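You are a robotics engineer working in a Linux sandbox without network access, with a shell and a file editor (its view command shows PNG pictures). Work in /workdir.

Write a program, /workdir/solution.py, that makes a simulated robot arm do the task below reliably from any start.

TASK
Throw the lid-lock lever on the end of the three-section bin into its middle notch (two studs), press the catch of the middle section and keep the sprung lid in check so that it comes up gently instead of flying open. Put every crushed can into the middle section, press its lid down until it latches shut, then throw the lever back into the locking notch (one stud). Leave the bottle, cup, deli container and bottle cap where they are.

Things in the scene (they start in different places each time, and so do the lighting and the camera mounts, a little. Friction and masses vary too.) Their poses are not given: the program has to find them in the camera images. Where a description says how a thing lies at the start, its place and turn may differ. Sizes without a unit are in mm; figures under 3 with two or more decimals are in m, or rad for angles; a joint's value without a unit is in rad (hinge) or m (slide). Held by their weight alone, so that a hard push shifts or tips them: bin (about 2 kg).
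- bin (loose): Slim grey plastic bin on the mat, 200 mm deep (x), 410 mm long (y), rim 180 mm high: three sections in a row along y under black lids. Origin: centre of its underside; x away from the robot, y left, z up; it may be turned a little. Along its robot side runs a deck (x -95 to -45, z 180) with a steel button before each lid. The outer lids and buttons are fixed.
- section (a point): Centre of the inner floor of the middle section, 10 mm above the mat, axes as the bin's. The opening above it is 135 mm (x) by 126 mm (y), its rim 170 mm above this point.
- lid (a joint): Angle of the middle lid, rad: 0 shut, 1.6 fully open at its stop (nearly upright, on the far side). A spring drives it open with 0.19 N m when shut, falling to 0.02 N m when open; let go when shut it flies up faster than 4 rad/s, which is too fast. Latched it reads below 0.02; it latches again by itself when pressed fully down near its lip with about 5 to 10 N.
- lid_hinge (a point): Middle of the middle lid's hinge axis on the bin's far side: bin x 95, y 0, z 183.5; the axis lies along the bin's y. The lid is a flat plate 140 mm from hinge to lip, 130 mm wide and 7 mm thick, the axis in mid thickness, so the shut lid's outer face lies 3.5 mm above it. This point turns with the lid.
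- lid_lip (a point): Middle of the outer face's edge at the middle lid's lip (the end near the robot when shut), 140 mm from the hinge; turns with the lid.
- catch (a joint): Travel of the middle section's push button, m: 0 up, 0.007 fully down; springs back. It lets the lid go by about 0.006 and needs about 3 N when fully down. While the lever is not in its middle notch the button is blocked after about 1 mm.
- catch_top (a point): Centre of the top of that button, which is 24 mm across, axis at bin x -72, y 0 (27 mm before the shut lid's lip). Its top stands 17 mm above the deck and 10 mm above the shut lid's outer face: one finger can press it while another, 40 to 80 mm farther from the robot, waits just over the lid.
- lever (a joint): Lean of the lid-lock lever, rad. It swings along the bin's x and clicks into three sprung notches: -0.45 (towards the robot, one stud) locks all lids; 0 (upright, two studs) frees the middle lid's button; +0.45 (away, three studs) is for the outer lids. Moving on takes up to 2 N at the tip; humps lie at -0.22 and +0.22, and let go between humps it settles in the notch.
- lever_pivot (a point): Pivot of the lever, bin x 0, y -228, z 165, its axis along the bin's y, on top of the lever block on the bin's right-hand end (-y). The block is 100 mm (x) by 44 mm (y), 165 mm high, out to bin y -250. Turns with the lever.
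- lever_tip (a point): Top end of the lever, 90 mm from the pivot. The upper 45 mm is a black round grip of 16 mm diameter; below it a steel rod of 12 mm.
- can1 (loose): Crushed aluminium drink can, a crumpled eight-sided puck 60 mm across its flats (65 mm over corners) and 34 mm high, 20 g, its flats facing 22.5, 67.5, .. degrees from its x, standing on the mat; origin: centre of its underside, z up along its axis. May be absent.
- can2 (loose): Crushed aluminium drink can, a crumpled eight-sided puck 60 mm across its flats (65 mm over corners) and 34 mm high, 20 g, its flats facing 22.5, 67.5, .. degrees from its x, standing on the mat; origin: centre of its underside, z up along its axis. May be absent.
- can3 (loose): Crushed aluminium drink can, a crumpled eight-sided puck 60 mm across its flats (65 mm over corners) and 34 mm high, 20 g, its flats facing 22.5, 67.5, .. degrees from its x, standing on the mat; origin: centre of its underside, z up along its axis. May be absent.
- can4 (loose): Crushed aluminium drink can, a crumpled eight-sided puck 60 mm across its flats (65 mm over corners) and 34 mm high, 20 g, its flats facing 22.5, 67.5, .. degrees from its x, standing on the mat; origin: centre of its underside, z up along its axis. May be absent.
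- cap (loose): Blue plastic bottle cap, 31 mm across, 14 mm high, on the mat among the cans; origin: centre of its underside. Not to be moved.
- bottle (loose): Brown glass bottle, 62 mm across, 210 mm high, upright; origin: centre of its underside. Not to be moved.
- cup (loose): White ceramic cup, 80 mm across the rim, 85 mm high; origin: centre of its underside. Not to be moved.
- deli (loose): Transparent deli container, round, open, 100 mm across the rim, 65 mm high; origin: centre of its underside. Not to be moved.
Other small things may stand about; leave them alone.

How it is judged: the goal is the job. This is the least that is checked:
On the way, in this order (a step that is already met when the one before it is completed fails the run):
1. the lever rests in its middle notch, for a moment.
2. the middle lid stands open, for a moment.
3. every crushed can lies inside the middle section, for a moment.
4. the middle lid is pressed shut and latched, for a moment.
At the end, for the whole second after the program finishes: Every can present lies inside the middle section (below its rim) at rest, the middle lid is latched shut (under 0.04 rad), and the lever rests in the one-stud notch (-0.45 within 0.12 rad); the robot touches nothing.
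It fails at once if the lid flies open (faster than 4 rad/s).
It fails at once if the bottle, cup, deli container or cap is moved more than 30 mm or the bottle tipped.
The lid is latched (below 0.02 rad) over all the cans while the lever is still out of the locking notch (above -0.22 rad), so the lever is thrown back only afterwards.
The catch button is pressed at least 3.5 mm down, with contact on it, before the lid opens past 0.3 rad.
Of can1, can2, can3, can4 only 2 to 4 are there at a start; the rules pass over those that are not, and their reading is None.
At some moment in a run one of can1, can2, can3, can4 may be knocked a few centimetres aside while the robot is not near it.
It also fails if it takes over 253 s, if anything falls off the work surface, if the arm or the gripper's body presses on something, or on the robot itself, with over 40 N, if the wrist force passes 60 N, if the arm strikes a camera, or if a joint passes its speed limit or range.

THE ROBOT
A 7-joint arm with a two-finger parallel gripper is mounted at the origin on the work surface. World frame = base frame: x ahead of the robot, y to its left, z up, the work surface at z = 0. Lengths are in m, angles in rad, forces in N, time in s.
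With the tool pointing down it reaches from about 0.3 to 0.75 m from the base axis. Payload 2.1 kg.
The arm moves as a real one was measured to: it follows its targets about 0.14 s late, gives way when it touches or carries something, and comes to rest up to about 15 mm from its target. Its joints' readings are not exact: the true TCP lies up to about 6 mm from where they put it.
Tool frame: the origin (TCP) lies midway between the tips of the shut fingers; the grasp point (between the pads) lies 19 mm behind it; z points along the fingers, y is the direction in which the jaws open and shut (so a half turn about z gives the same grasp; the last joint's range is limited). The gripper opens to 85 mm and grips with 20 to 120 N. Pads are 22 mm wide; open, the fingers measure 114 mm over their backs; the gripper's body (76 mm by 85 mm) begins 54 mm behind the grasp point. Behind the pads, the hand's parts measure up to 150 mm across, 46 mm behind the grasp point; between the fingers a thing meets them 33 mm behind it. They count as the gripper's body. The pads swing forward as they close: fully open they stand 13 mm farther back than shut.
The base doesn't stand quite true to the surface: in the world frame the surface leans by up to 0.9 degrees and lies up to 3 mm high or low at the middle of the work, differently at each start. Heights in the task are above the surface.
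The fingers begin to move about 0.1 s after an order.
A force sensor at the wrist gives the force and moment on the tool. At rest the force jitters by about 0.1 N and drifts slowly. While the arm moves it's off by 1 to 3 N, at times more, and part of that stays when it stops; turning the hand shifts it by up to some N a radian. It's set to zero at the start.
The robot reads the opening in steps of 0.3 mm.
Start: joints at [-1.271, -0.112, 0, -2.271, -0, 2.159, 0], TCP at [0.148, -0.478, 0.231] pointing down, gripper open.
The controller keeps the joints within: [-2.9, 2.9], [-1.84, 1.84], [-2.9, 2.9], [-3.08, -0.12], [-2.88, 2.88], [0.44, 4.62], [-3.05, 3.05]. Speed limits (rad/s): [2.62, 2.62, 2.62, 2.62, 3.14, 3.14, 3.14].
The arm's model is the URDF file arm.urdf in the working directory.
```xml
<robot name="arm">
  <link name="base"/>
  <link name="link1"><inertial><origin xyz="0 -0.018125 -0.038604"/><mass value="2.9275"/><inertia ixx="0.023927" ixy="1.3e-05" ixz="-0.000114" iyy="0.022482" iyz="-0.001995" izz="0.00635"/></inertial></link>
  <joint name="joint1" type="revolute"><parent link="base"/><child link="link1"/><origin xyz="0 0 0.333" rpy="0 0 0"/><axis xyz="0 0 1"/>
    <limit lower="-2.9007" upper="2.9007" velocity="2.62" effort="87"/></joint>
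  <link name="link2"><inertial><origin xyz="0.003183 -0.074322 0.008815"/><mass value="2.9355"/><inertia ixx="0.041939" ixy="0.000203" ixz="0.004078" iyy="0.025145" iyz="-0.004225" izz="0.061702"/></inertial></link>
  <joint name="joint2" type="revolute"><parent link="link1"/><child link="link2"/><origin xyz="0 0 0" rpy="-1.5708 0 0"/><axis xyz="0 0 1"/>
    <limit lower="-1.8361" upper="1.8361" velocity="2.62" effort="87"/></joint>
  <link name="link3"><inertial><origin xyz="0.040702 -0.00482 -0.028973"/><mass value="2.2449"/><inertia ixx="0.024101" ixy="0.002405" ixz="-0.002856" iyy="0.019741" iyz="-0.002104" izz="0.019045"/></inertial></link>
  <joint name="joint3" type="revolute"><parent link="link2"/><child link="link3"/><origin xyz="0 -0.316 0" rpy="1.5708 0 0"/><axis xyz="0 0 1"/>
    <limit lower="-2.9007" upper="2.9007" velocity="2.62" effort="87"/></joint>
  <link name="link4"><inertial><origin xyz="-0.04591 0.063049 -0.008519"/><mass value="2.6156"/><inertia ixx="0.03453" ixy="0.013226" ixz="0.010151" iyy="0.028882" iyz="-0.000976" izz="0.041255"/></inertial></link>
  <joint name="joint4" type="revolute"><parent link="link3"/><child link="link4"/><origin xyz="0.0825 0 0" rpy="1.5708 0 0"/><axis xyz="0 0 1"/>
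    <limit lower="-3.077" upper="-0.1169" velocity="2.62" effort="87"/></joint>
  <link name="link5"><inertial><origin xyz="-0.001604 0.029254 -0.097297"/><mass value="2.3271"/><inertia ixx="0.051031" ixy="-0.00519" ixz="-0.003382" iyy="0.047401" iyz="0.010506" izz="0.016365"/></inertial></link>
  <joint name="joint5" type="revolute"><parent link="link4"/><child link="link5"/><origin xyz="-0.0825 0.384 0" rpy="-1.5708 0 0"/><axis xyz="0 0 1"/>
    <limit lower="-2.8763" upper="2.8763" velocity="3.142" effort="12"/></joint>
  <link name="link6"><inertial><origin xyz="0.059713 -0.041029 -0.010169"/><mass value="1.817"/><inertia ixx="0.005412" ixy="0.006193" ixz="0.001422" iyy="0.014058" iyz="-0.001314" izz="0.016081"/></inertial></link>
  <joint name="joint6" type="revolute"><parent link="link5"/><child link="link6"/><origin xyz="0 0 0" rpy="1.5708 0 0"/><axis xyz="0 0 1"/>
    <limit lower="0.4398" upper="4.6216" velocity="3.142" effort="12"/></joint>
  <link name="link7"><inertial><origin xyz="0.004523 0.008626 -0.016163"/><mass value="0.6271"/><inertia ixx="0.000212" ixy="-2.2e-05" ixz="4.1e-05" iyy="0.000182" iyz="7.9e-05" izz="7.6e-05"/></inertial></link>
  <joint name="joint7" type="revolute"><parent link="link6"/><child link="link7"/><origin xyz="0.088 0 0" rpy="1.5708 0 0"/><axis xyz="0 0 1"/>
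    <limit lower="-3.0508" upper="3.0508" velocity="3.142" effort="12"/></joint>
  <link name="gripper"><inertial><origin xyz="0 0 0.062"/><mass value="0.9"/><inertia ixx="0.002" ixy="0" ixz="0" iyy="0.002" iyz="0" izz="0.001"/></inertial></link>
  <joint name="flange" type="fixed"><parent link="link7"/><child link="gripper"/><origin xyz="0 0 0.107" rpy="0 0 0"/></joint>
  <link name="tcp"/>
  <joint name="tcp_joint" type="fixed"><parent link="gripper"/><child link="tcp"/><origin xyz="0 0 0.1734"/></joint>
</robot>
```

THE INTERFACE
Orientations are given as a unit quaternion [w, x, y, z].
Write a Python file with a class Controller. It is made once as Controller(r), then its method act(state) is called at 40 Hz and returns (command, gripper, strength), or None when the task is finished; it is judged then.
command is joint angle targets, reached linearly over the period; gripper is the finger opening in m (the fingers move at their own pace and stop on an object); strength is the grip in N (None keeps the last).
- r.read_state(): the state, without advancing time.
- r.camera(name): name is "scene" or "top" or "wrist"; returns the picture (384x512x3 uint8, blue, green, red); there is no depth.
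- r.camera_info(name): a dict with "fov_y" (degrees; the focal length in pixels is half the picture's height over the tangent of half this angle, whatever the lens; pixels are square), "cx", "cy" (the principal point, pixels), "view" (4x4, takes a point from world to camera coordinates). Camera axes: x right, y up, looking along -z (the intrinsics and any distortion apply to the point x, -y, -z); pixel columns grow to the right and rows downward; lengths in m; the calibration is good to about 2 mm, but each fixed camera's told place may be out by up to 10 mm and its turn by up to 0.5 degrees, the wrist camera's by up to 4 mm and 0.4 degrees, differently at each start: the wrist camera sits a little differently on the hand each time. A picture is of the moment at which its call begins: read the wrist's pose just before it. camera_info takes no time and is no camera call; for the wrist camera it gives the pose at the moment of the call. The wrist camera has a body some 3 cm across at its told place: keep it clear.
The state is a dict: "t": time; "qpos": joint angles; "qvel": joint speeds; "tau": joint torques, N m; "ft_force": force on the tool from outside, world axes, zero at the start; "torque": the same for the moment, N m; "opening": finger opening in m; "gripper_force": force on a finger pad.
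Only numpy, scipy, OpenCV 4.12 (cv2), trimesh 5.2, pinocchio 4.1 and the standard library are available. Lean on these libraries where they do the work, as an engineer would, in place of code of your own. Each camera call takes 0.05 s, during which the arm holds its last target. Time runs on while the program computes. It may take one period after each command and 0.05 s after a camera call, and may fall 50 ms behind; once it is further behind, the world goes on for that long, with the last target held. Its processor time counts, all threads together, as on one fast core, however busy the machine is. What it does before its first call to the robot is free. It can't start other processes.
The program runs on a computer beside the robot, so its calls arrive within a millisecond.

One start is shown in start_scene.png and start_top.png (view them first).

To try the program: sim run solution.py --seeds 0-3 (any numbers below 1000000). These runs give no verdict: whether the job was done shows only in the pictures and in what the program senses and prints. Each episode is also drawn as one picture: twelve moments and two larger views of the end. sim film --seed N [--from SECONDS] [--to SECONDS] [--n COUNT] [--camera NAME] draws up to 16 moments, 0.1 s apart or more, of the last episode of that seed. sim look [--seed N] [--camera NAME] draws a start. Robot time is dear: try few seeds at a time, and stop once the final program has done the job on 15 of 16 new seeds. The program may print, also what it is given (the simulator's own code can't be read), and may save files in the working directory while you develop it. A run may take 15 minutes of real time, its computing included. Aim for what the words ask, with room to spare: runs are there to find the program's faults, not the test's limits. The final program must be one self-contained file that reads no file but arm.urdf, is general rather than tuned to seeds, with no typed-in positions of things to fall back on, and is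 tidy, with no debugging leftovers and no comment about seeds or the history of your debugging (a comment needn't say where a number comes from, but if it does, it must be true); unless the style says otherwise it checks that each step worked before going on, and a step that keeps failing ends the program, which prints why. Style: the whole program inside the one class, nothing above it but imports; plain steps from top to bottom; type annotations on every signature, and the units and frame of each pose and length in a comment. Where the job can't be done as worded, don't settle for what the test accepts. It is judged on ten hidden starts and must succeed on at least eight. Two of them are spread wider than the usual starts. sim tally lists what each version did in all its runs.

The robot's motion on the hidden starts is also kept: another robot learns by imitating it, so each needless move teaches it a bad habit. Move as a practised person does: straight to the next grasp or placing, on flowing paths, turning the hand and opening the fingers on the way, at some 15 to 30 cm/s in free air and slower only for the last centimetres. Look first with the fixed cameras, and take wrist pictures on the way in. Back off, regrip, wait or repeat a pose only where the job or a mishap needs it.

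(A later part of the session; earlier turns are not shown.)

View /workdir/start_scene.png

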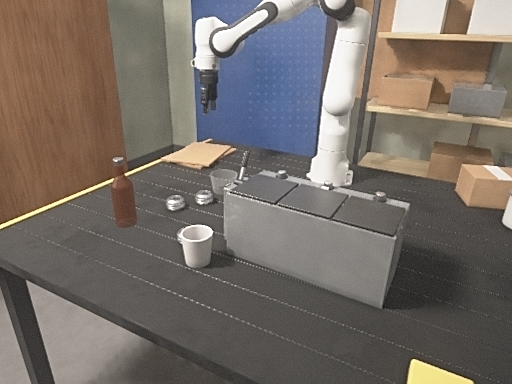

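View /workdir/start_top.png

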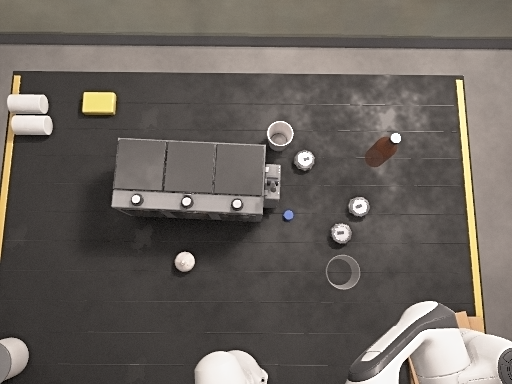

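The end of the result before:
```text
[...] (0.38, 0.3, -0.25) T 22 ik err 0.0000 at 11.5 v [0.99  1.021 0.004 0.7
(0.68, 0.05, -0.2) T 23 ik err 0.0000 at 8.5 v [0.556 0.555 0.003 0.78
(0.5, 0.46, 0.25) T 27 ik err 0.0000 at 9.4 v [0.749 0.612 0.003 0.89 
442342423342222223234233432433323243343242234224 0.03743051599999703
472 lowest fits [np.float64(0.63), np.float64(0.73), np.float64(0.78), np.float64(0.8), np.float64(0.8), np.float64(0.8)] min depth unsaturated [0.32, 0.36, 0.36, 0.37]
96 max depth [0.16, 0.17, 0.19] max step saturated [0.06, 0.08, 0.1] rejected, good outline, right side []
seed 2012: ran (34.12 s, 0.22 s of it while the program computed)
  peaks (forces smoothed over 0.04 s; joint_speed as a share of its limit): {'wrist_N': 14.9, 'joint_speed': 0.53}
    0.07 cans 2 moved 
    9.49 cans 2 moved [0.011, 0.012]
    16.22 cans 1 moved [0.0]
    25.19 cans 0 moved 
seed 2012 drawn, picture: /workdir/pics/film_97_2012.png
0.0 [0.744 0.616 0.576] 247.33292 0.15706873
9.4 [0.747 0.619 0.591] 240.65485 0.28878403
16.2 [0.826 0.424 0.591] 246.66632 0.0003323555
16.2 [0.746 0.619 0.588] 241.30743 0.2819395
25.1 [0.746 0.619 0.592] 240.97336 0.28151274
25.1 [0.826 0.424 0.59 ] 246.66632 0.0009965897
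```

```bash
cd /workdir; sed -n 85,265p solution.py; awk 'length>106' solution.py; grep -n -i -E 'print|seed|dbg|lambda' solution.py; python3 - <<'E'
import ast
t=ast.parse(open('/workdir/solution.py').read())
print([type(n).__name__ for n in t.body],[f.name for f in ast.walk(t) if isinstance(f,ast.FunctionDef) and (f.returns is None or any(a.annotation is None and a.arg!='self' for a in f.args.args))])
E
```

```text
        self.cans: list[np.ndarray] = []  # still on the mat: x, y (m, world), heading (rad, world)
        self.shut_detail = 0.0  # edge strength behind the shut lid in the scene picture
        self.job = self.do_job()

    def act(self, state: dict) -> tuple[np.ndarray, float, float] | None:
        self.state = state
        try:
            next(self.job)
            return self.servo(), self.opening, self.GRIP
        except StopIteration:
            return None
        except RuntimeError as reason:
            print(f"Stopped: {reason}")
            return None

    # ------------------------------------------------------------------ the job

    def do_job(self) -> Step:
        top = yield from self.picture("top")
        self.find_bin(top)
        self.find_obstacles(top)
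        self.find_cans(top)
        if not self.cans:
            raise RuntimeError("no cans are to be seen")
        self.shut_detail = self.detail_behind_lid((yield from self.picture("scene")))
        yield from self.insist(self.unlock, "the lever would not go into its middle notch")
        yield from self.insist(self.open_lid, "the lid would not open")
        self.find_cans((yield from self.picture("top")))
        while self.cans:
            yield from self.insist(self.move_can, "a can could not be brought to the bin")
        yield from self.insist(self.shut_lid, "the fingers kept missing the lid")
        yield from self.insist(self.lock, "the lever would not go into the locking notch")

    def insist(self, step: Callable[[], Step], complaint: str) -> Step:
        """Repeats a step until it reports success, and ends the program after a few tries."""
        for _ in range(self.TRIES):
            if (yield from step()):
                return
        raise RuntimeError(complaint)

    def unlock(self) -> Step:
        """Comes down astride the lever and pushes it upright with the near finger."""
        self.opening = self.WIDE
        x, y, z = -0.021, self.LEVER_Y, 0.213  # m, bin: the TCP astride the lever
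        self.go(self.at(x, y, 0.32, self.ACROSS))
        yield from self.until_left(0.25)
        self.go(self.at(x, y, z, self.ACROSS), 0.16)
        yield from self.wait(0.13)
        shift = self.sight_button((yield from self.picture("wrist")), -1, 0.033)
        self.top_bias += shift
        self.posts[:, :2] += shift
        yield from self.until_left(0.15)
        yield from self.push(self.at(self.WIDE / 2 - 0.010, y, z + 0.012, self.ACROSS))
        return abs(self.lever_lean((yield from self.picture("wrist")))) < 0.15

    def open_lid(self) -> Step:
        """Presses the catch with the near finger, then leads the lid up under the far one."""
        gap = 0.050  # m between the pads
        near, far = -gap / 2 - 0.004, gap / 2  # m from the TCP: middle of one tip, edge of the other
        tipped, rocked = -0.085, 0.04  # rad of lean along the bin's x

        # The hand is tipped so that the far finger lies on the lid before the catch lets go.
        self.go(self.tip_at(near, self.BUTTON_X, 0.228, tipped), 0.22)
        yield from self.wait(0.4)
        self.opening = gap
        yield from self.until_left(0.38)
        self.sight_button((yield from self.picture("wrist")), 0, 0.018)
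        yield from self.until_left(0.15)
        self.go(self.tip_at(near, self.BUTTON_X, self.BUTTON_Z + 0.012, tipped), 0.08)
        yield from self.until_left(0.1)
        trim = self.trim.copy()
        pressed = yield from self.press(7.5, 0.165)

        # Rocking back on the button lets the lid rise past the catch before the button comes up.
        self.go(self.goal() + self.tip_at(near, 0, 0, rocked) - self.tip_at(near, 0, 0, tipped), 0.1)
        yield from self.until_left(-0.03)
        self.ease_off(trim)
        if pressed:
            bottom = self.tip_at(near, self.BUTTON_X, self.BUTTON_Z - self.BUTTON_TRAVEL, rocked)
            self.bin[2] += self.pose_now()[2] - bottom[2]

        arc = [self.tip_at(far, *self.lid_point(angle, 0.115), rocked + self.lean_for_lid(angle))
               for angle in np.linspace(0.1, self.LID_OPEN + 0.04, 32)]
        self.go(np.array(arc), 0.13)
        yield from self.until_left(0.15)
        self.go(self.goal() + self.at(0.004, 0, 0.06) - self.at(0, 0, 0))
        yield from self.until_left(0.33)
        if self.detail_behind_lid((yield from self.picture("scene"))) < 0.65 * self.shut_detail:
            return True
        yield from self.unlock()  # the button stays blocked unless the lever is right in its notch
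        return False

    def move_can(self) -> Step:
        """Takes the can that is easiest to get at to the bin, and looks at what is left."""
        if not self.cans:
            return True
        can, grasp = self.choose_grasp()
        if not (yield from self.reach(can, grasp)):
            return False
        self.opening = 0.04
        yield from self.wait(0.36)
        if not self.holding():
            yield from self.back_off()
            return False

        mouth = self.at(self.MOUTH_X, 0, self.CARRY_Z)
        self.go(self.raised(self.goal(), self.CARRY_Z))
        yield from self.until_left(0.6)
        yield from self.travel(mouth)
        yield from self.until_left(0.4)
        if not self.holding():
            yield from self.back_off()
            return False

        self.go(self.raised(mouth, 0.165), 0.22)
        yield from self.until_left(0.05)
        self.opening = 0.074
        self.forget(can)
        yield from self.wait(0.1)
        self.find_cans((yield from self.picture("top")))
        yield from self.wait(0.05)
        self.go(mouth)
        yield from self.until_left(0.35)
        return True

    def reach(self, can: np.ndarray, grasp: np.ndarray) -> Step:
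        """Brings the open fingers down round a can, steering by the wrist camera on the way."""
        self.opening = self.WIDE
        yield from self.travel(self.raised(grasp, self.CARRY_Z))
        yield from self.until_left(0.55)
        self.go(grasp + [0, 0, 0.025, 0, 0, 0])
        for height, slack in ((0.21, 0.05), (0.12, 0.012)):  # m: above the grasp, largest correction
            while self.planned(self.state["t"] - self.LAG)[2] > grasp[2] + height:
                yield
            seen = self.sight_can((yield from self.picture("wrist")), can)
            if seen is None:
                self.forget(can)
                yield from self.back_off()
                return False
            shift = np.r_[seen - can[:2], 0, 0, 0, 0]
            can[:2] = seen
            moved = np.linalg.norm(shift)
            if moved > slack or (moved > 0.015 and self.clearance(grasp[None] + shift, can)[0] < 0.015):
                # The can has been knocked aside: rise, so that a new grasp can be chosen.
                self.halt()
                self.go(self.raised(self.goal(), self.CARRY_Z))
                yield from self.until_left(0.2)
                return False
            self.nudge(shift[:2])
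        limit = self.state["ft_force"][2] + 12.0  # N: more means a finger has landed on something
        yield from self.until_left(0.3)
        self.go(self.goal() - [0, 0, 0.025, 0, 0, 0], 0.08)
        while self.time_left() > 0.08:
            if self.state["ft_force"][2] > limit:
                yield from self.back_off()
                return False
            yield
        return True

    def back_off(self) -> Step:
        """After a mishap: lets go, clears the top camera's view and finds the cans afresh."""
        self.halt()
        self.opening = self.WIDE
        yield from self.wait(0.3)
        self.go(self.raised(self.goal(), self.CARRY_Z))
        yield from self.until_left(0.4)
        yield from self.travel(self.at(self.MOUTH_X, 0, self.CARRY_Z))
        yield from self.until_left(0.0)
        self.find_cans((yield from self.picture("top")))

    def shut_lid(self) -> Step:
        """Reaches over the lid, draws it down with the fingertips and presses it until it latches."""
        self.opening = 0.005
        arc = []
        for angle in np.linspace(self.LID_OPEN + 0.2, 0.08, 33):
            x, z = self.lid_point(angle, 0.128 - 0.007 * angle)
            lean = self.lean_for_lid(angle)
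            arc.append(self.at(x + 0.011 + 0.03 * lean, 0, z, 0, lean))  # half a pad behind the lid
        over = 0.35  # m above the mat: clear of the raised lid's lip
        self.go(self.raised(self.goal(), over))
        yield from self.until_left(0.3)
97:            print(f"Stopped: {reason}")
['ImportFrom', 'ImportFrom', 'Import', 'Import', 'Import', 'ClassDef'] []
```

```bash
cd /workdir; cat solution.py; sim tally
```

```text
from collections.abc import Callable, Generator
from typing import Any

import cv2
import numpy as np
import pinocchio as pin


class Controller:
    """Unlocks and opens the middle section, puts the cans in, shuts it and locks it again.

    Lengths are in m, angles in rad, forces in N, times in s. "World" is the robot's base frame;
    "bin" has its origin under the bin's centre, x away from the robot, y left, z up.
    A pose is [x, y, z, yaw, lean x, lean y] of the TCP in the world frame: yaw is the heading of
    the tool's x axis, and lean is the way the fingers point away from straight down.
    Steps that take time are generators; each yield is one control period.
    """

    Step = Generator[None, None, Any]
    Picture = tuple[np.ndarray, np.ndarray]  # the image; the 3x4 matrix from world (m) to pixels

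    # The bin (m, bin frame)
    BUTTON_X, BUTTON_Z, BUTTON_PITCH, BUTTON_TRAVEL = -0.072, 0.197, 0.135, 0.007
    HINGE_X, HINGE_Z, LID_FACE = 0.095, 0.1835, 0.0035
    LEVER_Y, PIVOT_Z, GRIP_RADIUS = -0.228, 0.165, 0.008
    MOUTH_X = 0.015  # where cans are let go: in the opening, clear of the raised lid
    BOXES = np.array([  # centre x y, half sizes x y, height of: body, lever block, lever, open lid
        (0, 0, 0.100, 0.205, 0.197), (0, LEVER_Y, 0.050, 0.022, 0.165),
        (0, LEVER_Y, 0.010, 0.010, 0.255), (HINGE_X, 0, 0.008, 0.065, 0.325)])
    LID_OPEN, LOCKED = 1.6, -0.45  # rad: the lid at its stop, the lever in the one-stud notch

    # Spheres that enclose the open hand: x, y, z, radius (m, tool frame)
    FINGER = np.array([(0.005, 0.047, -0.019, 0.007), (-0.005, 0.047, -0.019, 0.007),
                       (0, 0.046, -0.038, 0.013), (0, 0.056, -0.066, 0.020), (0, 0.040, -0.092, 0.024)])
    HAND = np.vstack([FINGER, FINGER * [1, -1, 1, 1], (0, 0, -0.110, 0.045), (0, 0, -0.150, 0.045),
                      (0, 0, -0.205, 0.050), (0.042, 0.042, -0.198, 0.032),
                      (-0.084, -0.025, -0.142, 0.024), (-0.055, -0.015, -0.155, 0.022)])
    # Spheres that enclose the wrist: outward, left, up from the last joint, radius (m)
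    WRIST = np.array([(0, 0, 0, 0.055), (-0.088, 0, 0, 0.058), (-0.088, 0.05, 0, 0.052),
                      (-0.088, 0.09, 0, 0.048), (-0.16, 0.08, 0.05, 0.045)])
    TOOL_LENGTH = 0.28  # m from the last joint to the TCP

    # Round things seen from above: height above the mat (m), radius (m) and weight of each rim.
    # A positive weight stands for a rim that is brighter inside than outside.
    BUTTON_RIMS = ((BUTTON_Z, 0.012, 0.6), (0.185, 0.018, -0.4))
    CAN_RIMS = ((0.020, 0.032, 1.0),)
    WORK_AREA = (0.55, 0.0, 0.33, 0.63)  # m, world: centre x y and half sizes of the area searched
    GREY = (1 / 3, 1 / 3, 1 / 3)  # weights of blue, green and red
    LOG = np.log(np.arange(256, dtype=np.float32) + 20)  # pixel value to log brightness

    # The arm's servo: stiffness and damping in the joints and at the flange, and its drives (SI)
    JOINT_K = np.diag([37.0, 30, 50, 25, 35, 25, 10])
    JOINT_D = np.diag([4.7, 6, 5, 5.4, 3, 2.1, 1])
    FLANGE_K = np.diag([400.0, 400, 400, 15, 15, 15])
    FLANGE_D = np.diag([37.0, 37, 37, 2, 2, 2])
    DRIVE_INERTIA = np.array([0.08, 0.17, 0.1, 0.14, 0.04, 0.05, 0.04])
    FRICTION = np.array([1.0, 1.3, 0.35, 0.85, 0.25, 0.33, 0.36])
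    LAG = 0.09  # s by which the arm trails its plan

    FAST, FEELING = 0.27, 0.03  # m/s: in free air, and feeling for a contact
    ACROSS = -np.pi / 2  # rad: yaw against the bin that puts the jaws along its x
    WIDE = 0.084  # m: the fingers fully open
    GRIP = 25.0  # N
    CARRY_Z = 0.30  # m above the mat: TCP height at which a held can clears all but the open lid
    TRIES = 4

    def __init__(self, r: Any) -> None:
        cv2.setNumThreads(1)
        self.r = r
        self.model = pin.buildModelFromUrdf("arm.urdf")
        self.data = self.model.createData()
        self.tcp = self.model.getFrameId("tcp")
        self.flange = self.model.getFrameId("gripper")
        self.state = r.read_state()
        self.q = np.array(self.state["qpos"])  # rad: planned joint angles
        self.trim = np.zeros(7)  # N m: integral term of the servo
        self.lead = 0.0  # s by which the next joint targets run ahead
        self.origin = self.pose_now()  # pose from which the strokes start
        self.strokes: list[tuple] = []  # moves under way; they add up, which rounds the corners
        self.opening = self.WIDE
        self.bin = np.zeros(3)  # m, world: the bin's origin
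        self.bin_yaw = 0.0  # rad, world
        self.top_bias = np.zeros(2)  # m, world x y: wrist camera's places less the top camera's
        self.posts = np.zeros((0, 4))  # upright cylinders to avoid: x, y, radius, height (m, world)
        self.cans: list[np.ndarray] = []  # still on the mat: x, y (m, world), heading (rad, world)
        self.shut_detail = 0.0  # edge strength behind the shut lid in the scene picture
        self.job = self.do_job()

    def act(self, state: dict) -> tuple[np.ndarray, float, float] | None:
        self.state = state
        try:
            next(self.job)
            return self.servo(), self.opening, self.GRIP
        except StopIteration:
            return None
        except RuntimeError as reason:
            print(f"Stopped: {reason}")
            return None

    # ------------------------------------------------------------------ the job

    def do_job(self) -> Step:
        top = yield from self.picture("top")
        self.find_bin(top)
        self.find_obstacles(top)
        self.find_cans(top)
        if not self.cans:
            raise RuntimeError("no cans are to be seen")
        self.shut_detail = self.detail_behind_lid((yield from self.picture("scene")))
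        yield from self.insist(self.unlock, "the lever would not go into its middle notch")
        yield from self.insist(self.open_lid, "the lid would not open")
        self.find_cans((yield from self.picture("top")))
        while self.cans:
            yield from self.insist(self.move_can, "a can could not be brought to the bin")
        yield from self.insist(self.shut_lid, "the fingers kept missing the lid")
        yield from self.insist(self.lock, "the lever would not go into the locking notch")

    def insist(self, step: Callable[[], Step], complaint: str) -> Step:
        """Repeats a step until it reports success, and ends the program after a few tries."""
        for _ in range(self.TRIES):
            if (yield from step()):
                return
        raise RuntimeError(complaint)

    def unlock(self) -> Step:
        """Comes down astride the lever and pushes it upright with the near finger."""
        self.opening = self.WIDE
        x, y, z = -0.021, self.LEVER_Y, 0.213  # m, bin: the TCP astride the lever
        self.go(self.at(x, y, 0.32, self.ACROSS))
        yield from self.until_left(0.25)
        self.go(self.at(x, y, z, self.ACROSS), 0.16)
        yield from self.wait(0.13)
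        shift = self.sight_button((yield from self.picture("wrist")), -1, 0.033)
        self.top_bias += shift
        self.posts[:, :2] += shift
        yield from self.until_left(0.15)
        yield from self.push(self.at(self.WIDE / 2 - 0.010, y, z + 0.012, self.ACROSS))
        return abs(self.lever_lean((yield from self.picture("wrist")))) < 0.15

    def open_lid(self) -> Step:
        """Presses the catch with the near finger, then leads the lid up under the far one."""
        gap = 0.050  # m between the pads
        near, far = -gap / 2 - 0.004, gap / 2  # m from the TCP: middle of one tip, edge of the other
        tipped, rocked = -0.085, 0.04  # rad of lean along the bin's x

        # The hand is tipped so that the far finger lies on the lid before the catch lets go.
        self.go(self.tip_at(near, self.BUTTON_X, 0.228, tipped), 0.22)
        yield from self.wait(0.4)
        self.opening = gap
        yield from self.until_left(0.38)
        self.sight_button((yield from self.picture("wrist")), 0, 0.018)
        yield from self.until_left(0.15)
        self.go(self.tip_at(near, self.BUTTON_X, self.BUTTON_Z + 0.012, tipped), 0.08)
        yield from self.until_left(0.1)
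        trim = self.trim.copy()
        pressed = yield from self.press(7.5, 0.165)

        # Rocking back on the button lets the lid rise past the catch before the button comes up.
        self.go(self.goal() + self.tip_at(near, 0, 0, rocked) - self.tip_at(near, 0, 0, tipped), 0.1)
        yield from self.until_left(-0.03)
        self.ease_off(trim)
        if pressed:
            bottom = self.tip_at(near, self.BUTTON_X, self.BUTTON_Z - self.BUTTON_TRAVEL, rocked)
            self.bin[2] += self.pose_now()[2] - bottom[2]

        arc = [self.tip_at(far, *self.lid_point(angle, 0.115), rocked + self.lean_for_lid(angle))
               for angle in np.linspace(0.1, self.LID_OPEN + 0.04, 32)]
        self.go(np.array(arc), 0.13)
        yield from self.until_left(0.15)
        self.go(self.goal() + self.at(0.004, 0, 0.06) - self.at(0, 0, 0))
        yield from self.until_left(0.33)
        if self.detail_behind_lid((yield from self.picture("scene"))) < 0.65 * self.shut_detail:
            return True
        yield from self.unlock()  # the button stays blocked unless the lever is right in its notch
        return False

    def move_can(self) -> Step:
        """Takes the can that is easiest to get at to the bin, and looks at what is left."""
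        if not self.cans:
            return True
        can, grasp = self.choose_grasp()
        if not (yield from self.reach(can, grasp)):
            return False
        self.opening = 0.04
        yield from self.wait(0.36)
        if not self.holding():
            yield from self.back_off()
            return False

        mouth = self.at(self.MOUTH_X, 0, self.CARRY_Z)
        self.go(self.raised(self.goal(), self.CARRY_Z))
        yield from self.until_left(0.6)
        yield from self.travel(mouth)
        yield from self.until_left(0.4)
        if not self.holding():
            yield from self.back_off()
            return False

        self.go(self.raised(mouth, 0.165), 0.22)
        yield from self.until_left(0.05)
        self.opening = 0.074
        self.forget(can)
        yield from self.wait(0.1)
        self.find_cans((yield from self.picture("top")))
        yield from self.wait(0.05)
        self.go(mouth)
        yield from self.until_left(0.35)
        return True

    def reach(self, can: np.ndarray, grasp: np.ndarray) -> Step:
        """Brings the open fingers down round a can, steering by the wrist camera on the way."""
        self.opening = self.WIDE
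        yield from self.travel(self.raised(grasp, self.CARRY_Z))
        yield from self.until_left(0.55)
        self.go(grasp + [0, 0, 0.025, 0, 0, 0])
        for height, slack in ((0.21, 0.05), (0.12, 0.012)):  # m: above the grasp, largest correction
            while self.planned(self.state["t"] - self.LAG)[2] > grasp[2] + height:
                yield
            seen = self.sight_can((yield from self.picture("wrist")), can)
            if seen is None:
                self.forget(can)
                yield from self.back_off()
                return False
            shift = np.r_[seen - can[:2], 0, 0, 0, 0]
            can[:2] = seen
            moved = np.linalg.norm(shift)
            if moved > slack or (moved > 0.015 and self.clearance(grasp[None] + shift, can)[0] < 0.015):
                # The can has been knocked aside: rise, so that a new grasp can be chosen.
                self.halt()
                self.go(self.raised(self.goal(), self.CARRY_Z))
                yield from self.until_left(0.2)
                return False
            self.nudge(shift[:2])
        limit = self.state["ft_force"][2] + 12.0  # N: more means a finger has landed on something
        yield from self.until_left(0.3)
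        self.go(self.goal() - [0, 0, 0.025, 0, 0, 0], 0.08)
        while self.time_left() > 0.08:
            if self.state["ft_force"][2] > limit:
                yield from self.back_off()
                return False
            yield
        return True

    def back_off(self) -> Step:
        """After a mishap: lets go, clears the top camera's view and finds the cans afresh."""
        self.halt()
        self.opening = self.WIDE
        yield from self.wait(0.3)
        self.go(self.raised(self.goal(), self.CARRY_Z))
        yield from self.until_left(0.4)
        yield from self.travel(self.at(self.MOUTH_X, 0, self.CARRY_Z))
        yield from self.until_left(0.0)
        self.find_cans((yield from self.picture("top")))

    def shut_lid(self) -> Step:
        """Reaches over the lid, draws it down with the fingertips and presses it until it latches."""
        self.opening = 0.005
        arc = []
        for angle in np.linspace(self.LID_OPEN + 0.2, 0.08, 33):
            x, z = self.lid_point(angle, 0.128 - 0.007 * angle)
            lean = self.lean_for_lid(angle)
            arc.append(self.at(x + 0.011 + 0.03 * lean, 0, z, 0, lean))  # half a pad behind the lid
        over = 0.35  # m above the mat: clear of the raised lid's lip
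        self.go(self.raised(self.goal(), over))
        yield from self.until_left(0.3)
        self.go(self.raised(arc[0], over))
        yield from self.until_left(0.25)
        self.go(arc[0])
        yield from self.until_left(0.22)
        self.go(np.array(arc), 0.16)
        yield from self.until_left(0.1)

        # The fingers lift only a little before the look, so an unlatched lid stays in check.
        for force in (10.0, 14.0, 18.0):
            trim = self.trim.copy()
            pressed = yield from self.press(force, 0.145)
            self.ease_off(trim)
            if not pressed:
                return False
            self.go(self.raised(self.goal(), 0.218), 0.1)
            yield from self.until_left(0.1)
            wrist = yield from self.picture("wrist")
            self.sight_button(wrist, 0, 0.018)
            if self.lid_is_down(wrist):
                return True
        raise RuntimeError("the lid would not latch")

    def lock(self) -> Step:
        """Draws the lever towards the robot from behind and lifts away."""
        y, z = self.LEVER_Y, 0.228  # m, bin: where the fingertips meet the grip
        self.go(self.at(0.038, y, z), 0.24)
        yield from self.until_left(0.1)
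        yield from self.push(self.at(-0.013, y, z - 0.005))
        self.go(self.at(0.02, y + 0.045, 0.265))  # a little to the left, for a side view of the lever
        yield from self.until_left(-self.LAG)
        return self.lever_lean((yield from self.picture("wrist"))) < self.LOCKED + 0.08

    def holding(self) -> bool:
        """Whether the fingers have stopped at about the width of a can (m)."""
        return 0.052 < self.state["opening"] < 0.072

    def forget(self, can: np.ndarray) -> None:
        self.cans = [other for other in self.cans if other is not can]

    # ------------------------------------------------------------------ geometry
< truncated lines 306-469 >
...self.find_round(top, self.WORK_AREA, rims, step, faint, colour)[:1]:
                self.posts = np.vstack([self.posts] + [(x, y, *size) for size in shape])

    def find_cans(self, top: Picture) -> None:
        """Updates the cans on the mat. If fewer show than are known, the unseen ones are kept."""
        cans = []
        for spot in self.find_round(top, self.WORK_AREA, self.CAN_RIMS, 0.004, 0.06):
            place = spot[:2] + self.top_bias
            if spot[2] > 0.5 and self.may_hold_can(place) and not self.hidden(top[1], place):
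                heading = self.can_heading(top, spot[:2])
                if heading is not None:
                    cans.append(np.r_[place, heading])
        apart = [min((np.linalg.norm(known[:2] - can[:2]) for can in cans), default=0.0)
                 for known in self.cans]
        self.cans = cans + [self.cans[i] for i in np.argsort(apart)[len(cans):]]

    def may_hold_can(self, place: np.ndarray) -> bool:
        """Whether x, y (m, world) lies within the arm's reach and outside the known obstacles."""
        gaps = np.linalg.norm(place - self.posts[:, :2], axis=1) - self.posts[:, 2]
        return bool(0.26 < np.linalg.norm(place) < 0.81 and (gaps > 0.01).all())

    def can_heading(self, top: Picture, place: np.ndarray) -> float | None:
        """Heading (rad, world) of the dark tab on a can at x, y (m, world); None if it is no can."""
        view = self.plan_view(top, (*place, 0.03, 0.03), 0.034, 0.001)
        radius = np.hypot(*np.mgrid[-30:31, -30:31])  # mm
        dark = cv2.morphologyEx(cv2.GaussianBlur(view, (0, 0), 1.5), cv2.MORPH_BLACKHAT,
                                cv2.getStructuringElement(cv2.MORPH_ELLIPSE, (17, 17))) * (radius < 18)
        depth = np.sort(dark.ravel())[-60]
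        # Glare can wash the tab out; the top then shines white inside the duller shoulder.
        shine = np.median(view[radius < 16])
        glare = shine > self.LOG[243] and shine - np.median(view[abs(radius - 26) < 3]) > 0.22
        if depth < 0.25 and not glare:
            return None
        m = cv2.moments(np.maximum(dark - 0.6 * depth, 0))
        return np.arctan2(2 * m["mu11"], m["mu02"] - m["mu20"]) / 2

    def hidden(self, camera: np.ndarray, place: np.ndarray) -> bool:
        """Whether the bin or the arm stands between a camera and a can at x, y (m, world)."""
        ray = np.linspace([*place, 0.034], -np.linalg.solve(camera[:, :3], camera[:, 3]), 150)
        local = self.in_bin(ray)[:, None]
        boxes = self.BOXES[:2]
        inside = (abs(local[..., :2] - boxes[:, :2]) < boxes[:, 2:4] + 0.003).all(axis=2)
        tcp = self.pose_now()[:3]
        joints = np.array([joint.translation for joint in self.data.oMi] + [tcp])
        arm = np.linspace(joints[:-1], joints[1:], 6).reshape(-1, 1, 3)
        return bool((inside & (local[..., 2] < boxes[:, 4] - 0.01)).any()
                    or np.linalg.norm(arm - ray, axis=2).min() < 0.09)

    def sight_button(self, wrist: Picture, index: int, doubt: float) -> np.ndarray:
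        """Corrects the bin's place and the move under way by a button (-1 right, 0 middle).

        It is sought within `doubt` (m). Returns the correction (m, world x y), zero if none is seen.
        """
        expected = self.at(self.BUTTON_X, index * self.BUTTON_PITCH, 0)[:2]
        spots = self.find_round(wrist, (*expected, doubt, doubt), self.BUTTON_RIMS, 0.0015, 0.03)
        if not len(spots) or spots[0, 2] < 0.4:
            return np.zeros(2)
        shift = spots[0, :2] - expected
        self.bin[:2] += shift
        self.nudge(shift)
        return shift

    def sight_can(self, wrist: Picture, can: np.ndarray) -> np.ndarray | None:
        """x, y (m, world) of the best can-like outline near a can's expected place, if any."""
        spots = self.find_round(wrist, (*can[:2], 0.07, 0.07), self.CAN_RIMS, 0.002, 0.04)
        spots = np.array([spot for spot in spots if spot[2] > 0.52 and self.may_hold_can(spot[:2])])
        if not len(spots):
            return None
        return spots[np.argmax(spots[:, 2] - 4 * np.linalg.norm(spots[:, :2] - can[:2], axis=1)), :2]

    def lever_lean(self, wrist: Picture) -> float:
        """The lean (rad) at which the outline of the lever's grip best fits a wrist picture."""
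        image, camera = wrist
        gradient = np.dstack(np.gradient(cv2.GaussianBlur(self.LOG[image[..., 1]], (0, 0), 1.2))[::-1])
        leans = np.linspace(-0.54, 0.54, 25)
        turn = np.linspace(-np.pi / 2, np.pi / 2, 9)[:, None]
        index = np.r_[0:12, 0:12, [11] * 9]
        shifts = np.mgrid[-4:5, -4:5].reshape(2, -1, 1).transpose(1, 2, 0) * 0.11  # in grip radii
        fits = []
        for lean in leans:
            # The grip's axis, 45 to 82 mm from the pivot; the outline is two sides and a round end.
            axis = np.linspace(0.045, 0.082, 12)[:, None] * [np.sin(lean), 0, np.cos(lean)]
            axis += [0, self.LEVER_Y, self.PIVOT_Z]
            middle = self.pixels(camera, axis)
            radius = np.linalg.norm(self.pixels(camera, axis + [self.GRIP_RADIUS, 0, 0]) - middle, axis=1)
            length = np.linalg.norm(middle[-1] - middle[0]) + 1e-6  # pixels
            along = (middle[-1] - middle[0]) / length
            side = along[::-1] * [1, -1]
            normals = np.vstack([[side] * 12, [-side] * 12, np.cos(turn) * along + np.sin(turn) * side])
            outline = middle[index] + radius[index, None] * normals + shifts * radius[-1]
            edge = cv2.remap(gradient, outline.astype(np.float32), None, cv2.INTER_LINEAR)
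            match = abs((edge * normals).sum(2)) - abs((edge * normals[:, ::-1] * [1, -1]).sum(2))
            match /= np.sqrt((edge**2).sum(2) + 0.015**2)
            share = np.r_[[length / 12] * 24, [np.pi * radius[-1] / 9] * 9]  # pixels of outline
            fits.append((match @ share).max() / (share.sum() + 2 * radius[-1]))
        return float(leans[np.argmax(fits)])

    def lid_is_down(self, wrist: Picture) -> bool:
        """Whether the strip just behind the shut lid's lip is plain; a lid ajar shows its edge there."""
        image, camera = wrist
        x, y = np.mgrid[-0.037:-0.021:17j, -0.05:0.05:15j]  # m, bin
        strip = self.pixels(camera, np.dstack([x, y, np.full_like(x, self.HINGE_Z + self.LID_FACE)]))
        grey = self.LOG[cv2.remap(image[..., 1], strip, None, cv2.INTER_LINEAR)]
        return bool(np.median(abs(grey[2:] - grey[:-2]).max(axis=0)) < 0.25)

    def detail_behind_lid(self, scene: Picture) -> float:
        """Strength of the edges where the open lid stands; its plain face hides those of the deck."""
        image, camera = scene
        y, z = np.mgrid[-0.04:0.04:30j, 0.03:0.11:30j]  # m from the middle of the hinge, bin axes
        face = self.pixels(camera, np.dstack([np.full_like(y, self.HINGE_X), y, self.HINGE_Z + z]))
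        edges = np.hypot(*np.gradient(cv2.GaussianBlur(self.LOG[image[..., 1]], (0, 0), 1.0)))
        return float(cv2.remap(edges, face, None, cv2.INTER_LINEAR).mean())

    # ------------------------------------------------------------------ moving

    def go(self, path: np.ndarray, speed: float = FAST) -> None:
        """Adds a stroke (speed in m/s) from the end of the plan to a pose, or through rows of poses."""
        path = np.vstack([self.goal(), path]) - self.goal()
        steps = np.diff(path, axis=0)
        turning = np.linalg.norm(steps[:, 3:] * [0.19, 0.3, 0.3], axis=1)  # m that a turn counts for
        along = np.r_[0, np.cumsum(np.maximum(np.linalg.norm(steps[:, :3], axis=1), turning) + 1e-9)]
        length, acceleration = along[-1], 0.7  # m, m/s^2
        ramp = max(min(speed / acceleration, np.sqrt(length / acceleration)), 0.15)
        self.strokes.append((self.state["t"], max(length / speed, ramp), ramp, along / length, path))

    def travel(self, pose: np.ndarray) -> Step:
        """Starts the level move to a pose, curving round the open lid if that is in the way."""
        if self.clearance(np.linspace(self.goal(), pose, 20)).min() < 0.03:
            self.go(self.at(self.MOUTH_X, -0.14, self.CARRY_Z))
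            yield from self.until_left(0.4)
        self.go(pose)

    def nudge(self, shift: np.ndarray) -> None:
        """Shifts the plan sideways (m, world x y) while it runs."""
        ramp = max(np.sqrt(np.linalg.norm(shift) / 0.7), 0.17)
        path = np.array([np.zeros(6), np.r_[shift, 0, 0, 0, 0]])
        self.strokes.append((self.state["t"], ramp, ramp, np.array([0.0, 1.0]), path))

    def goal(self) -> np.ndarray:
        """The pose at the end of the plan."""
        return self.origin + sum(stroke[-1][-1] for stroke in self.strokes)

    def planned(self, t: float) -> np.ndarray:
        """The pose that the plan holds for a time: each stroke speeds up, cruises and slows down."""
        pose = self.origin.copy()
        for start, span, ramp, along, path in self.strokes:
            u = np.maximum([t - start, t - start - span], 0) / ramp
            run = np.where(u < 1, u / 2 - np.sin(np.pi * u) / (2 * np.pi), u - 0.5)
            index = np.interp((run[0] - run[1]) * ramp / span, along, np.arange(len(path)))
            i = min(int(index), len(path) - 2)
            pose += path[i] + (index - i) * (path[i + 1] - path[i])
        return pose

    def halt(self) -> None:
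        self.origin, self.strokes = self.planned(self.state["t"]), []

    def wait(self, seconds: float) -> Step:
        end = self.state["t"] + seconds
        while self.state["t"] < end:
            yield

    def time_left(self) -> float:
        return max((sum(stroke[:3]) for stroke in self.strokes), default=0.0) - self.state["t"]

    def until_left(self, seconds: float) -> Step:
        """Runs until the plan has this much time left, so that the next stroke can overlap it."""
        yield from self.wait(self.time_left() - seconds)

    def push(self, pose: np.ndarray) -> Step:
        """Moves slowly to a pose against a resistance, until the hand itself has got there."""
        way = (pose - self.goal())[:2] / np.linalg.norm((pose - self.goal())[:2])
        self.go(pose, 0.08)
        yield from self.until_left(0.03)
        end = self.state["t"] + 0.7
        while way @ (pose - self.pose_now())[:2] > 0.003 and self.state["t"] < end:
            yield

    def press(self, force: float, lowest: float) -> Step:
        """Sinks towards a height (m above the mat) until it feels this force; reports if it does."""
        limit = self.state["ft_force"][2] + force
        self.go(self.raised(self.goal(), lowest), self.FEELING)
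        while self.state["ft_force"][2] < limit and self.time_left() > 0:
            yield
        self.halt()
        return self.state["ft_force"][2] >= limit

    def ease_off(self, trim: np.ndarray) -> None:
        """Stops pressing: the plan takes the hand's height and the servo its trim from before."""
        self.halt()
        self.origin[2], self.trim = self.pose_now()[2], trim

    def pose_now(self) -> np.ndarray:
        """The pose by the joints' readings."""
        pin.framesForwardKinematics(self.model, self.data, np.array(self.state["qpos"]))
        tool = self.data.oMf[self.tcp]
        axes = tool.rotation
        return np.r_[tool.translation, np.arctan2(axes[1, 0], axes[0, 0]), axes[:2, 2]]

    def jacobian(self, q: np.ndarray, frame: int) -> np.ndarray:
        return pin.computeFrameJacobian(self.model, self.data, q, frame, pin.LOCAL_WORLD_ALIGNED)

    def within_range(self, q: np.ndarray, margin: float) -> np.ndarray:
        return np.clip(q, self.model.lowerPositionLimit + margin, self.model.upperPositionLimit - margin)

    def joints_for(self, pose: np.ndarray) -> np.ndarray:
        """Joint angles for a pose near the last one, with the elbow kept upright."""
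        q, axes = self.q, self.rotation(pose)
        upright = np.diag([0, 0, 1e-3, 0, 1e-5, 0, 0])
        for _ in range(3):
            pin.framesForwardKinematics(self.model, self.data, q)
            tool = self.data.oMf[self.tcp]
            error = np.r_[pose[:3] - tool.translation, pin.log3(axes @ tool.rotation.T)]
            jacobian = self.jacobian(q, self.tcp)
            step = np.linalg.solve(jacobian.T @ jacobian + upright + 1e-5 * np.eye(7),
                                   jacobian.T @ error - upright @ q)
            q = self.within_range(q + step, 0.1)
            q[3] = min(q[3], -0.62)  # rad: the elbow stays short of straight
        if np.linalg.norm(error[:3]) > 0.025:
            raise RuntimeError("the planned pose is out of reach")
        return q

    def servo(self) -> np.ndarray:
        """Joint targets that keep the soft arm on the plan, allowing for its mass, drag and friction."""
        t, dt = self.state["t"], self.LAG / 2
        while self.strokes and sum(self.strokes[0][:3]) < t - self.LAG:
            self.origin = self.origin + self.strokes.pop(0)[-1][-1]
        due, self.q, ahead = [self.joints_for(self.planned(t - k * dt)) for k in (2, 1, 0)]
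        speed = (ahead - due) / (2 * dt)
        acceleration = np.clip((ahead - 2 * self.q + due) / dt**2, -6, 6)
        jacobian = self.jacobian(self.q, self.flange)
        stiffness = self.JOINT_K + jacobian.T @ self.FLANGE_K @ jacobian
        damping = self.JOINT_D + jacobian.T @ self.FLANGE_D @ jacobian
        error = due - self.state["qpos"]
        self.trim = self.trim + 0.07 * stiffness @ error / max(1.0, abs(error).max() / 0.012)
        motion = pin.rnea(self.model, self.data, self.q, speed, acceleration).copy()
        motion -= pin.computeGeneralizedGravity(self.model, self.data, self.q)
        torque = (motion + self.DRIVE_INERTIA * acceleration + damping @ speed
                  + self.FRICTION * np.tanh(speed / 0.02) + self.trim)
        return self.within_range(self.q + self.lead * speed + np.linalg.solve(stiffness, torque), 0.04)
versions 1-1: 12 runs
version 2, ex1.py: 1 runs, on seeds 0; peak wrist force 1 N, highest fall 0 mm
version 3, probe.py: 37 runs, on seeds 12-47,2012; peak wrist force 0 N, highest fall 0 mm
version 4, dev.py: 1 runs, on seeds 0; peak wrist force 14 N, highest fall 122 mm
version 5, dev.py: 1 runs, on seeds 0; peak wrist force 21 N, highest fall 0 mm
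version 6, dev.py: 3 runs, on seeds 7,22,39; peak wrist force 17 N, highest fall 109 mm
version 7, dev.py: 4 runs, on seeds 4,16,32,36; peak wrist force 15 N, highest fall 117 mm
version 8, dev.py: 1 runs, on seeds 3; peak wrist force 14 N, highest fall 96 mm
version 9, solution.py: 16 runs, on seeds 1000-1015; peak wrist force 16 N, highest fall 122 mm
version 10, dev.py: 1 runs, on seeds 1014; peak wrist force 15 N, highest fall 121 mm
version 11, dev.py: 3 runs, on seeds 1005,1011,1014; peak wrist force 15 N, highest fall 121 mm
version 12, solution.py: 16 runs, on seeds 2000-2015; peak wrist force 89 N, highest fall 128 mm
version 13, dev.py: 1 runs, on seeds 2012; peak wrist force 15 N, highest fall 113 mm
The program as it stands hasn't run.
```

```bash
cd /workdir; sed -n 304,472p solution.py
```

```text

    # ------------------------------------------------------------------ geometry

    def at(self, x: float, y: float, z: float, yaw: float = 0.0, lean: float = 0.0) -> np.ndarray:
        """World pose for a place in the bin frame, a yaw against the bin and a lean along its x."""
        c, s = np.cos(self.bin_yaw), np.sin(self.bin_yaw)
        place = self.bin + [c * x - s * y, s * x + c * y, z]
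        return np.r_[place, self.bin_yaw + yaw, c * lean, s * lean]

    def tip_at(self, side: float, x: float, z: float, lean: float) -> np.ndarray:
        """World pose that puts a fingertip, `side` (m) along the jaws from the TCP, at bin x, z (m)."""
        back = 0.003  # m by which the half-open fingertips stand behind the TCP
        c, s = np.cos(lean), np.sin(lean)
        return self.at(x - side * c + back * s, 0, z - side * s - back * c, self.ACROSS, lean)

    def raised(self, pose: np.ndarray, height: float) -> np.ndarray:
        """The same pose at another height (m above the mat)."""
        return np.r_[pose[:2], self.bin[2] + height, pose[3:]]

    def in_bin(self, points: np.ndarray) -> np.ndarray:
        """Takes points (m, last axis x y z) from the world frame to the bin frame."""
        return (points - self.bin) @ pin.rpy.rpyToMatrix(0.0, 0.0, self.bin_yaw)

    def lid_point(self, angle: float, radius: float) -> tuple[float, float]:
        """Bin x and z (m) of the point on the lid's outer face at a distance (m) from the hinge."""
        c, s = np.cos(angle), np.sin(angle)
        return (self.HINGE_X - radius * c + self.LID_FACE * s,
                self.HINGE_Z + radius * s + self.LID_FACE * c)

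    def lean_for_lid(self, angle: float) -> float:
        """Outward lean (rad) that keeps the raised lid within reach when the bin stands far out."""
        distance = np.linalg.norm(self.at(self.HINGE_X, 0, 0)[:2])
        return np.clip(3.0 * (distance - 0.61), 0, 0.5) * min(angle / self.LID_OPEN, 1.0) ** 2

    @staticmethod
    def rotation(pose: np.ndarray) -> np.ndarray:
        """The tool's axes in the world frame."""
        return pin.exp3(np.array([pose[5], -pose[4], 0.0])) @ pin.rpy.rpyToMatrix(np.pi, 0, pose[3])

    def clearance(self, poses: np.ndarray, can: np.ndarray | None = None) -> np.ndarray:
        """For each pose, the gap (m) from the open hand or the wrist to anything but the given can."""
        posts = np.vstack([self.posts] + [(*other[:2], 0.033, 0.034) for other in self.cans
                                          if other is not can])
        axes = np.array([self.rotation(pose) for pose in poses])
        joints = poses[:, :3] - self.TOOL_LENGTH * axes[:, :, 2]
        outward = np.array([pin.rpy.rpyToMatrix(0.0, 0.0, np.arctan2(y, x)) for x, y, _ in joints])
        centres = np.hstack([poses[:, None, :3] + self.HAND[:, :3] @ axes.transpose(0, 2, 1),
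                             joints[:, None] + self.WRIST[:, :3] @ outward.transpose(0, 2, 1)])
        local = self.in_bin(centres)[:, :, None]
        past_boxes = np.maximum(abs(local[..., :2] - self.BOXES[:, :2]) - self.BOXES[:, 2:4], 0)
        past_posts = np.linalg.norm(centres[:, :, None, :2] - posts[:, :2], axis=3) - posts[:, 2]
        aside = np.dstack([np.linalg.norm(past_boxes, axis=3), np.maximum(past_posts, 0)])
        above = np.maximum(local[..., 2] - np.r_[self.BOXES[:, 4], posts[:, 3]], 0)
        return (np.hypot(aside, above).min(axis=2) - np.r_[self.HAND[:, 3], self.WRIST[:, 3]]).min(axis=1)

    def choose_grasp(self) -> tuple[np.ndarray, np.ndarray]:
        """The can and the grasp pose with room around them, least turning and jaws on the flats."""
        costs, choices = [], []
        for can in self.cans:
            yaws = can[2] + np.arange(-16, 17) * np.pi / 8
            yaws = yaws[abs(yaws - np.arctan2(can[1], can[0])) < 2.6]  # the last joint's range
            yaw, lean = (grid.ravel() for grid in np.meshgrid(yaws, [0.0, -0.2, 0.2, -0.42, 0.42]))
            way = lean[:, None] * np.c_[np.cos(yaw), np.sin(yaw)]
            height = np.full(len(yaw), self.bin[2] + 0.009)
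            poses = np.c_[can[:2] + 0.012 * way, height, yaw, way]
            stretch = np.linalg.norm(poses[:, :2] - self.TOOL_LENGTH * way, axis=1)  # m to the wrist
            cost = (200 * np.maximum(0.022 - self.clearance(poses, can), 0)
                    + 200 * abs(stretch - np.clip(stretch, 0.33, 0.73))
                    + 0.3 * abs(yaw - self.bin_yaw) + 2.0 * abs(lean)
                    + 0.4 * np.cos(4 * (yaw - can[2])) ** 2)
            costs.append(cost.min())
            choices.append((can, poses[cost.argmin()]))
        return choices[int(np.argmin(costs))]

    # ------------------------------------------------------------------ seeing

    def picture(self, name: str) -> Step:
        """Takes a Picture. The targets run ahead first, so that the arm glides through the call."""
        self.lead = 0.025
        yield
        self.lead = 0.0
        info = self.r.camera_info(name)
        image = self.r.camera(name)
        self.state = self.r.read_state()
        f = image.shape[0] / 2 / np.tan(np.radians(info["fov_y"]) / 2)
        lens = np.array([[f, 0, -info["cx"]], [0, -f, -info["cy"]], [0, 0, -1]])
        return image, lens @ np.array(info["view"])[:3]

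    def pixels(self, camera: np.ndarray, points: np.ndarray) -> np.ndarray:
        """Pixel column and row of points (m, bin frame, last axis x y z)."""
        world = self.bin + points @ pin.rpy.rpyToMatrix(0.0, 0.0, self.bin_yaw).T
        projected = world @ camera[:, :3].T + camera[:, 3]
        return (projected[..., :2] / projected[..., 2:]).astype(np.float32)

    def plan_view(self, picture: Picture, area: tuple, height: float, step: float,
                  colour: tuple = GREY) -> np.ndarray:
        """Log brightness on a level plane (m above the mat): rows along world x, columns along y.

        area is x, y of the centre and the half sizes (m, world); step is the size of a cell (m).
        """
        image, camera = picture
        x, y, half_x, half_y = area
        cells = np.array([[0, step, x - half_x], [step, 0, y - half_y],
                          [0, 0, self.bin[2] + height], [0, 0, 1]])
        size = (round(2 * half_y / step) + 1, round(2 * half_x / step) + 1)
        view = cv2.warpPerspective(image, camera @ cells, size, borderMode=cv2.BORDER_REPLICATE,
                                   flags=cv2.INTER_LINEAR | cv2.WARP_INVERSE_MAP)
        return cv2.transform(cv2.LUT(view, self.LOG), np.float32([colour]))

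    def find_round(self, picture: Picture, area: tuple, rims: tuple, step: float, faint: float,
                   colour: tuple = GREY) -> np.ndarray:
        """Places where the edges fit the rims, best first: rows of x, y (m, world), fit (up to 1).

        Edges with a slope per cell below `faint` count for little.
        """
        margin = max(radius for _, radius, _ in rims) + 3 * step
        area = (area[0], area[1], area[2] + margin, area[3] + margin)
        fit = 0.0
        for height, radius, weight in rims:
            view = self.plan_view(picture, area, height, step, colour)
            du, dv = cv2.Sobel(view, -1, 1, 0, scale=1 / 8), cv2.Sobel(view, -1, 0, 1, scale=1 / 8)
            slope = np.sqrt(du * du + dv * dv + faint**2)
            n = int(radius / step) + 2
            v, u = np.mgrid[-n:n + 1, -n:n + 1].astype(np.float32)
            distance = np.hypot(u, v) + 1e-6
            ring = np.clip(1 - abs(distance - radius / step) / 1.3, 0, 1)
            ring *= -weight / ring.sum() / distance
            fit = fit + cv2.filter2D(du / slope, -1, ring * u) + cv2.filter2D(dv / slope, -1, ring * v)
        n = int(margin / step)
        peaks = (fit == cv2.dilate(fit, np.ones((n, n), np.uint8))) & (fit > 0.2)
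        i, j = np.nonzero(peaks[n:-n, n:-n]) + np.array([[n], [n]])
        peak = fit[i, j]
        di, dj = [(after - before) / (4 * peak - 2 * before - 2 * after + 1e-6) for before, after
                  in ((fit[i - 1, j], fit[i + 1, j]), (fit[i, j - 1], fit[i, j + 1]))]
        found = np.c_[area[0] - area[2] + (i + di) * step, area[1] - area[3] + (j + dj) * step, peak]
        return found[np.argsort(-peak)]

    def find_bin(self, top: Picture) -> None:
        """Places the bin by its three buttons, which stand evenly in a row."""
        spots = self.find_round(top, self.WORK_AREA, self.BUTTON_RIMS, 0.002, 0.03)[:40]
        best = 0.0
        for right in spots:
            for left in spots:
                dx, dy = left[:2] - right[:2]
                if abs(np.hypot(dx, dy) - 2 * self.BUTTON_PITCH) > 0.012 or dy < abs(dx):
                    continue
                centre = (left[:2] + right[:2]) / 2
                for middle in spots[np.linalg.norm(spots[:, :2] - centre, axis=1) < 0.005]:
                    if left[2] + middle[2] + right[2] > best:
                        best = left[2] + middle[2] + right[2]
                        self.bin_yaw = np.arctan2(-dx, dy)
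                        self.bin[:2] += middle[:2] - self.at(self.BUTTON_X, 0, 0)[:2]
        if best < 1.5:
            raise RuntimeError("the bin is not to be seen")

    def find_obstacles(self, top: Picture) -> None:
        """Places the bottle, the cup, the deli container and the cap."""
        brown, blue = (0, -1, 1), (1.2, 0, -0.9)
        for rims, step, faint, colour, shape in (  # shape: radius and height (m) of each cylinder
            (((0.010, 0.031, 0.5), (0.120, 0.031, 0.5)), 0.004, 0.04, brown,
             ((0.031, 0.160), (0.016, 0.210))),
            (((0.085, 0.041, 1.0),), 0.003, 0.10, self.GREY, ((0.040, 0.085),)),
            (((0.065, 0.052, 0.5), (0.065, 0.047, -0.5)), 0.0025, 0.03, self.GREY, ((0.050, 0.065),)),
            (((0.010, 0.016, 1.0),), 0.003, 0.06, blue, ((0.016, 0.014),)),
        ):
            for x, y, _ in self.find_round(top, self.WORK_AREA, rims, step, faint, colour)[:1]:
                self.posts = np.vstack([self.posts] + [(x, y, *size) for size in shape])

    def find_cans(self, top: Picture) -> None:
```

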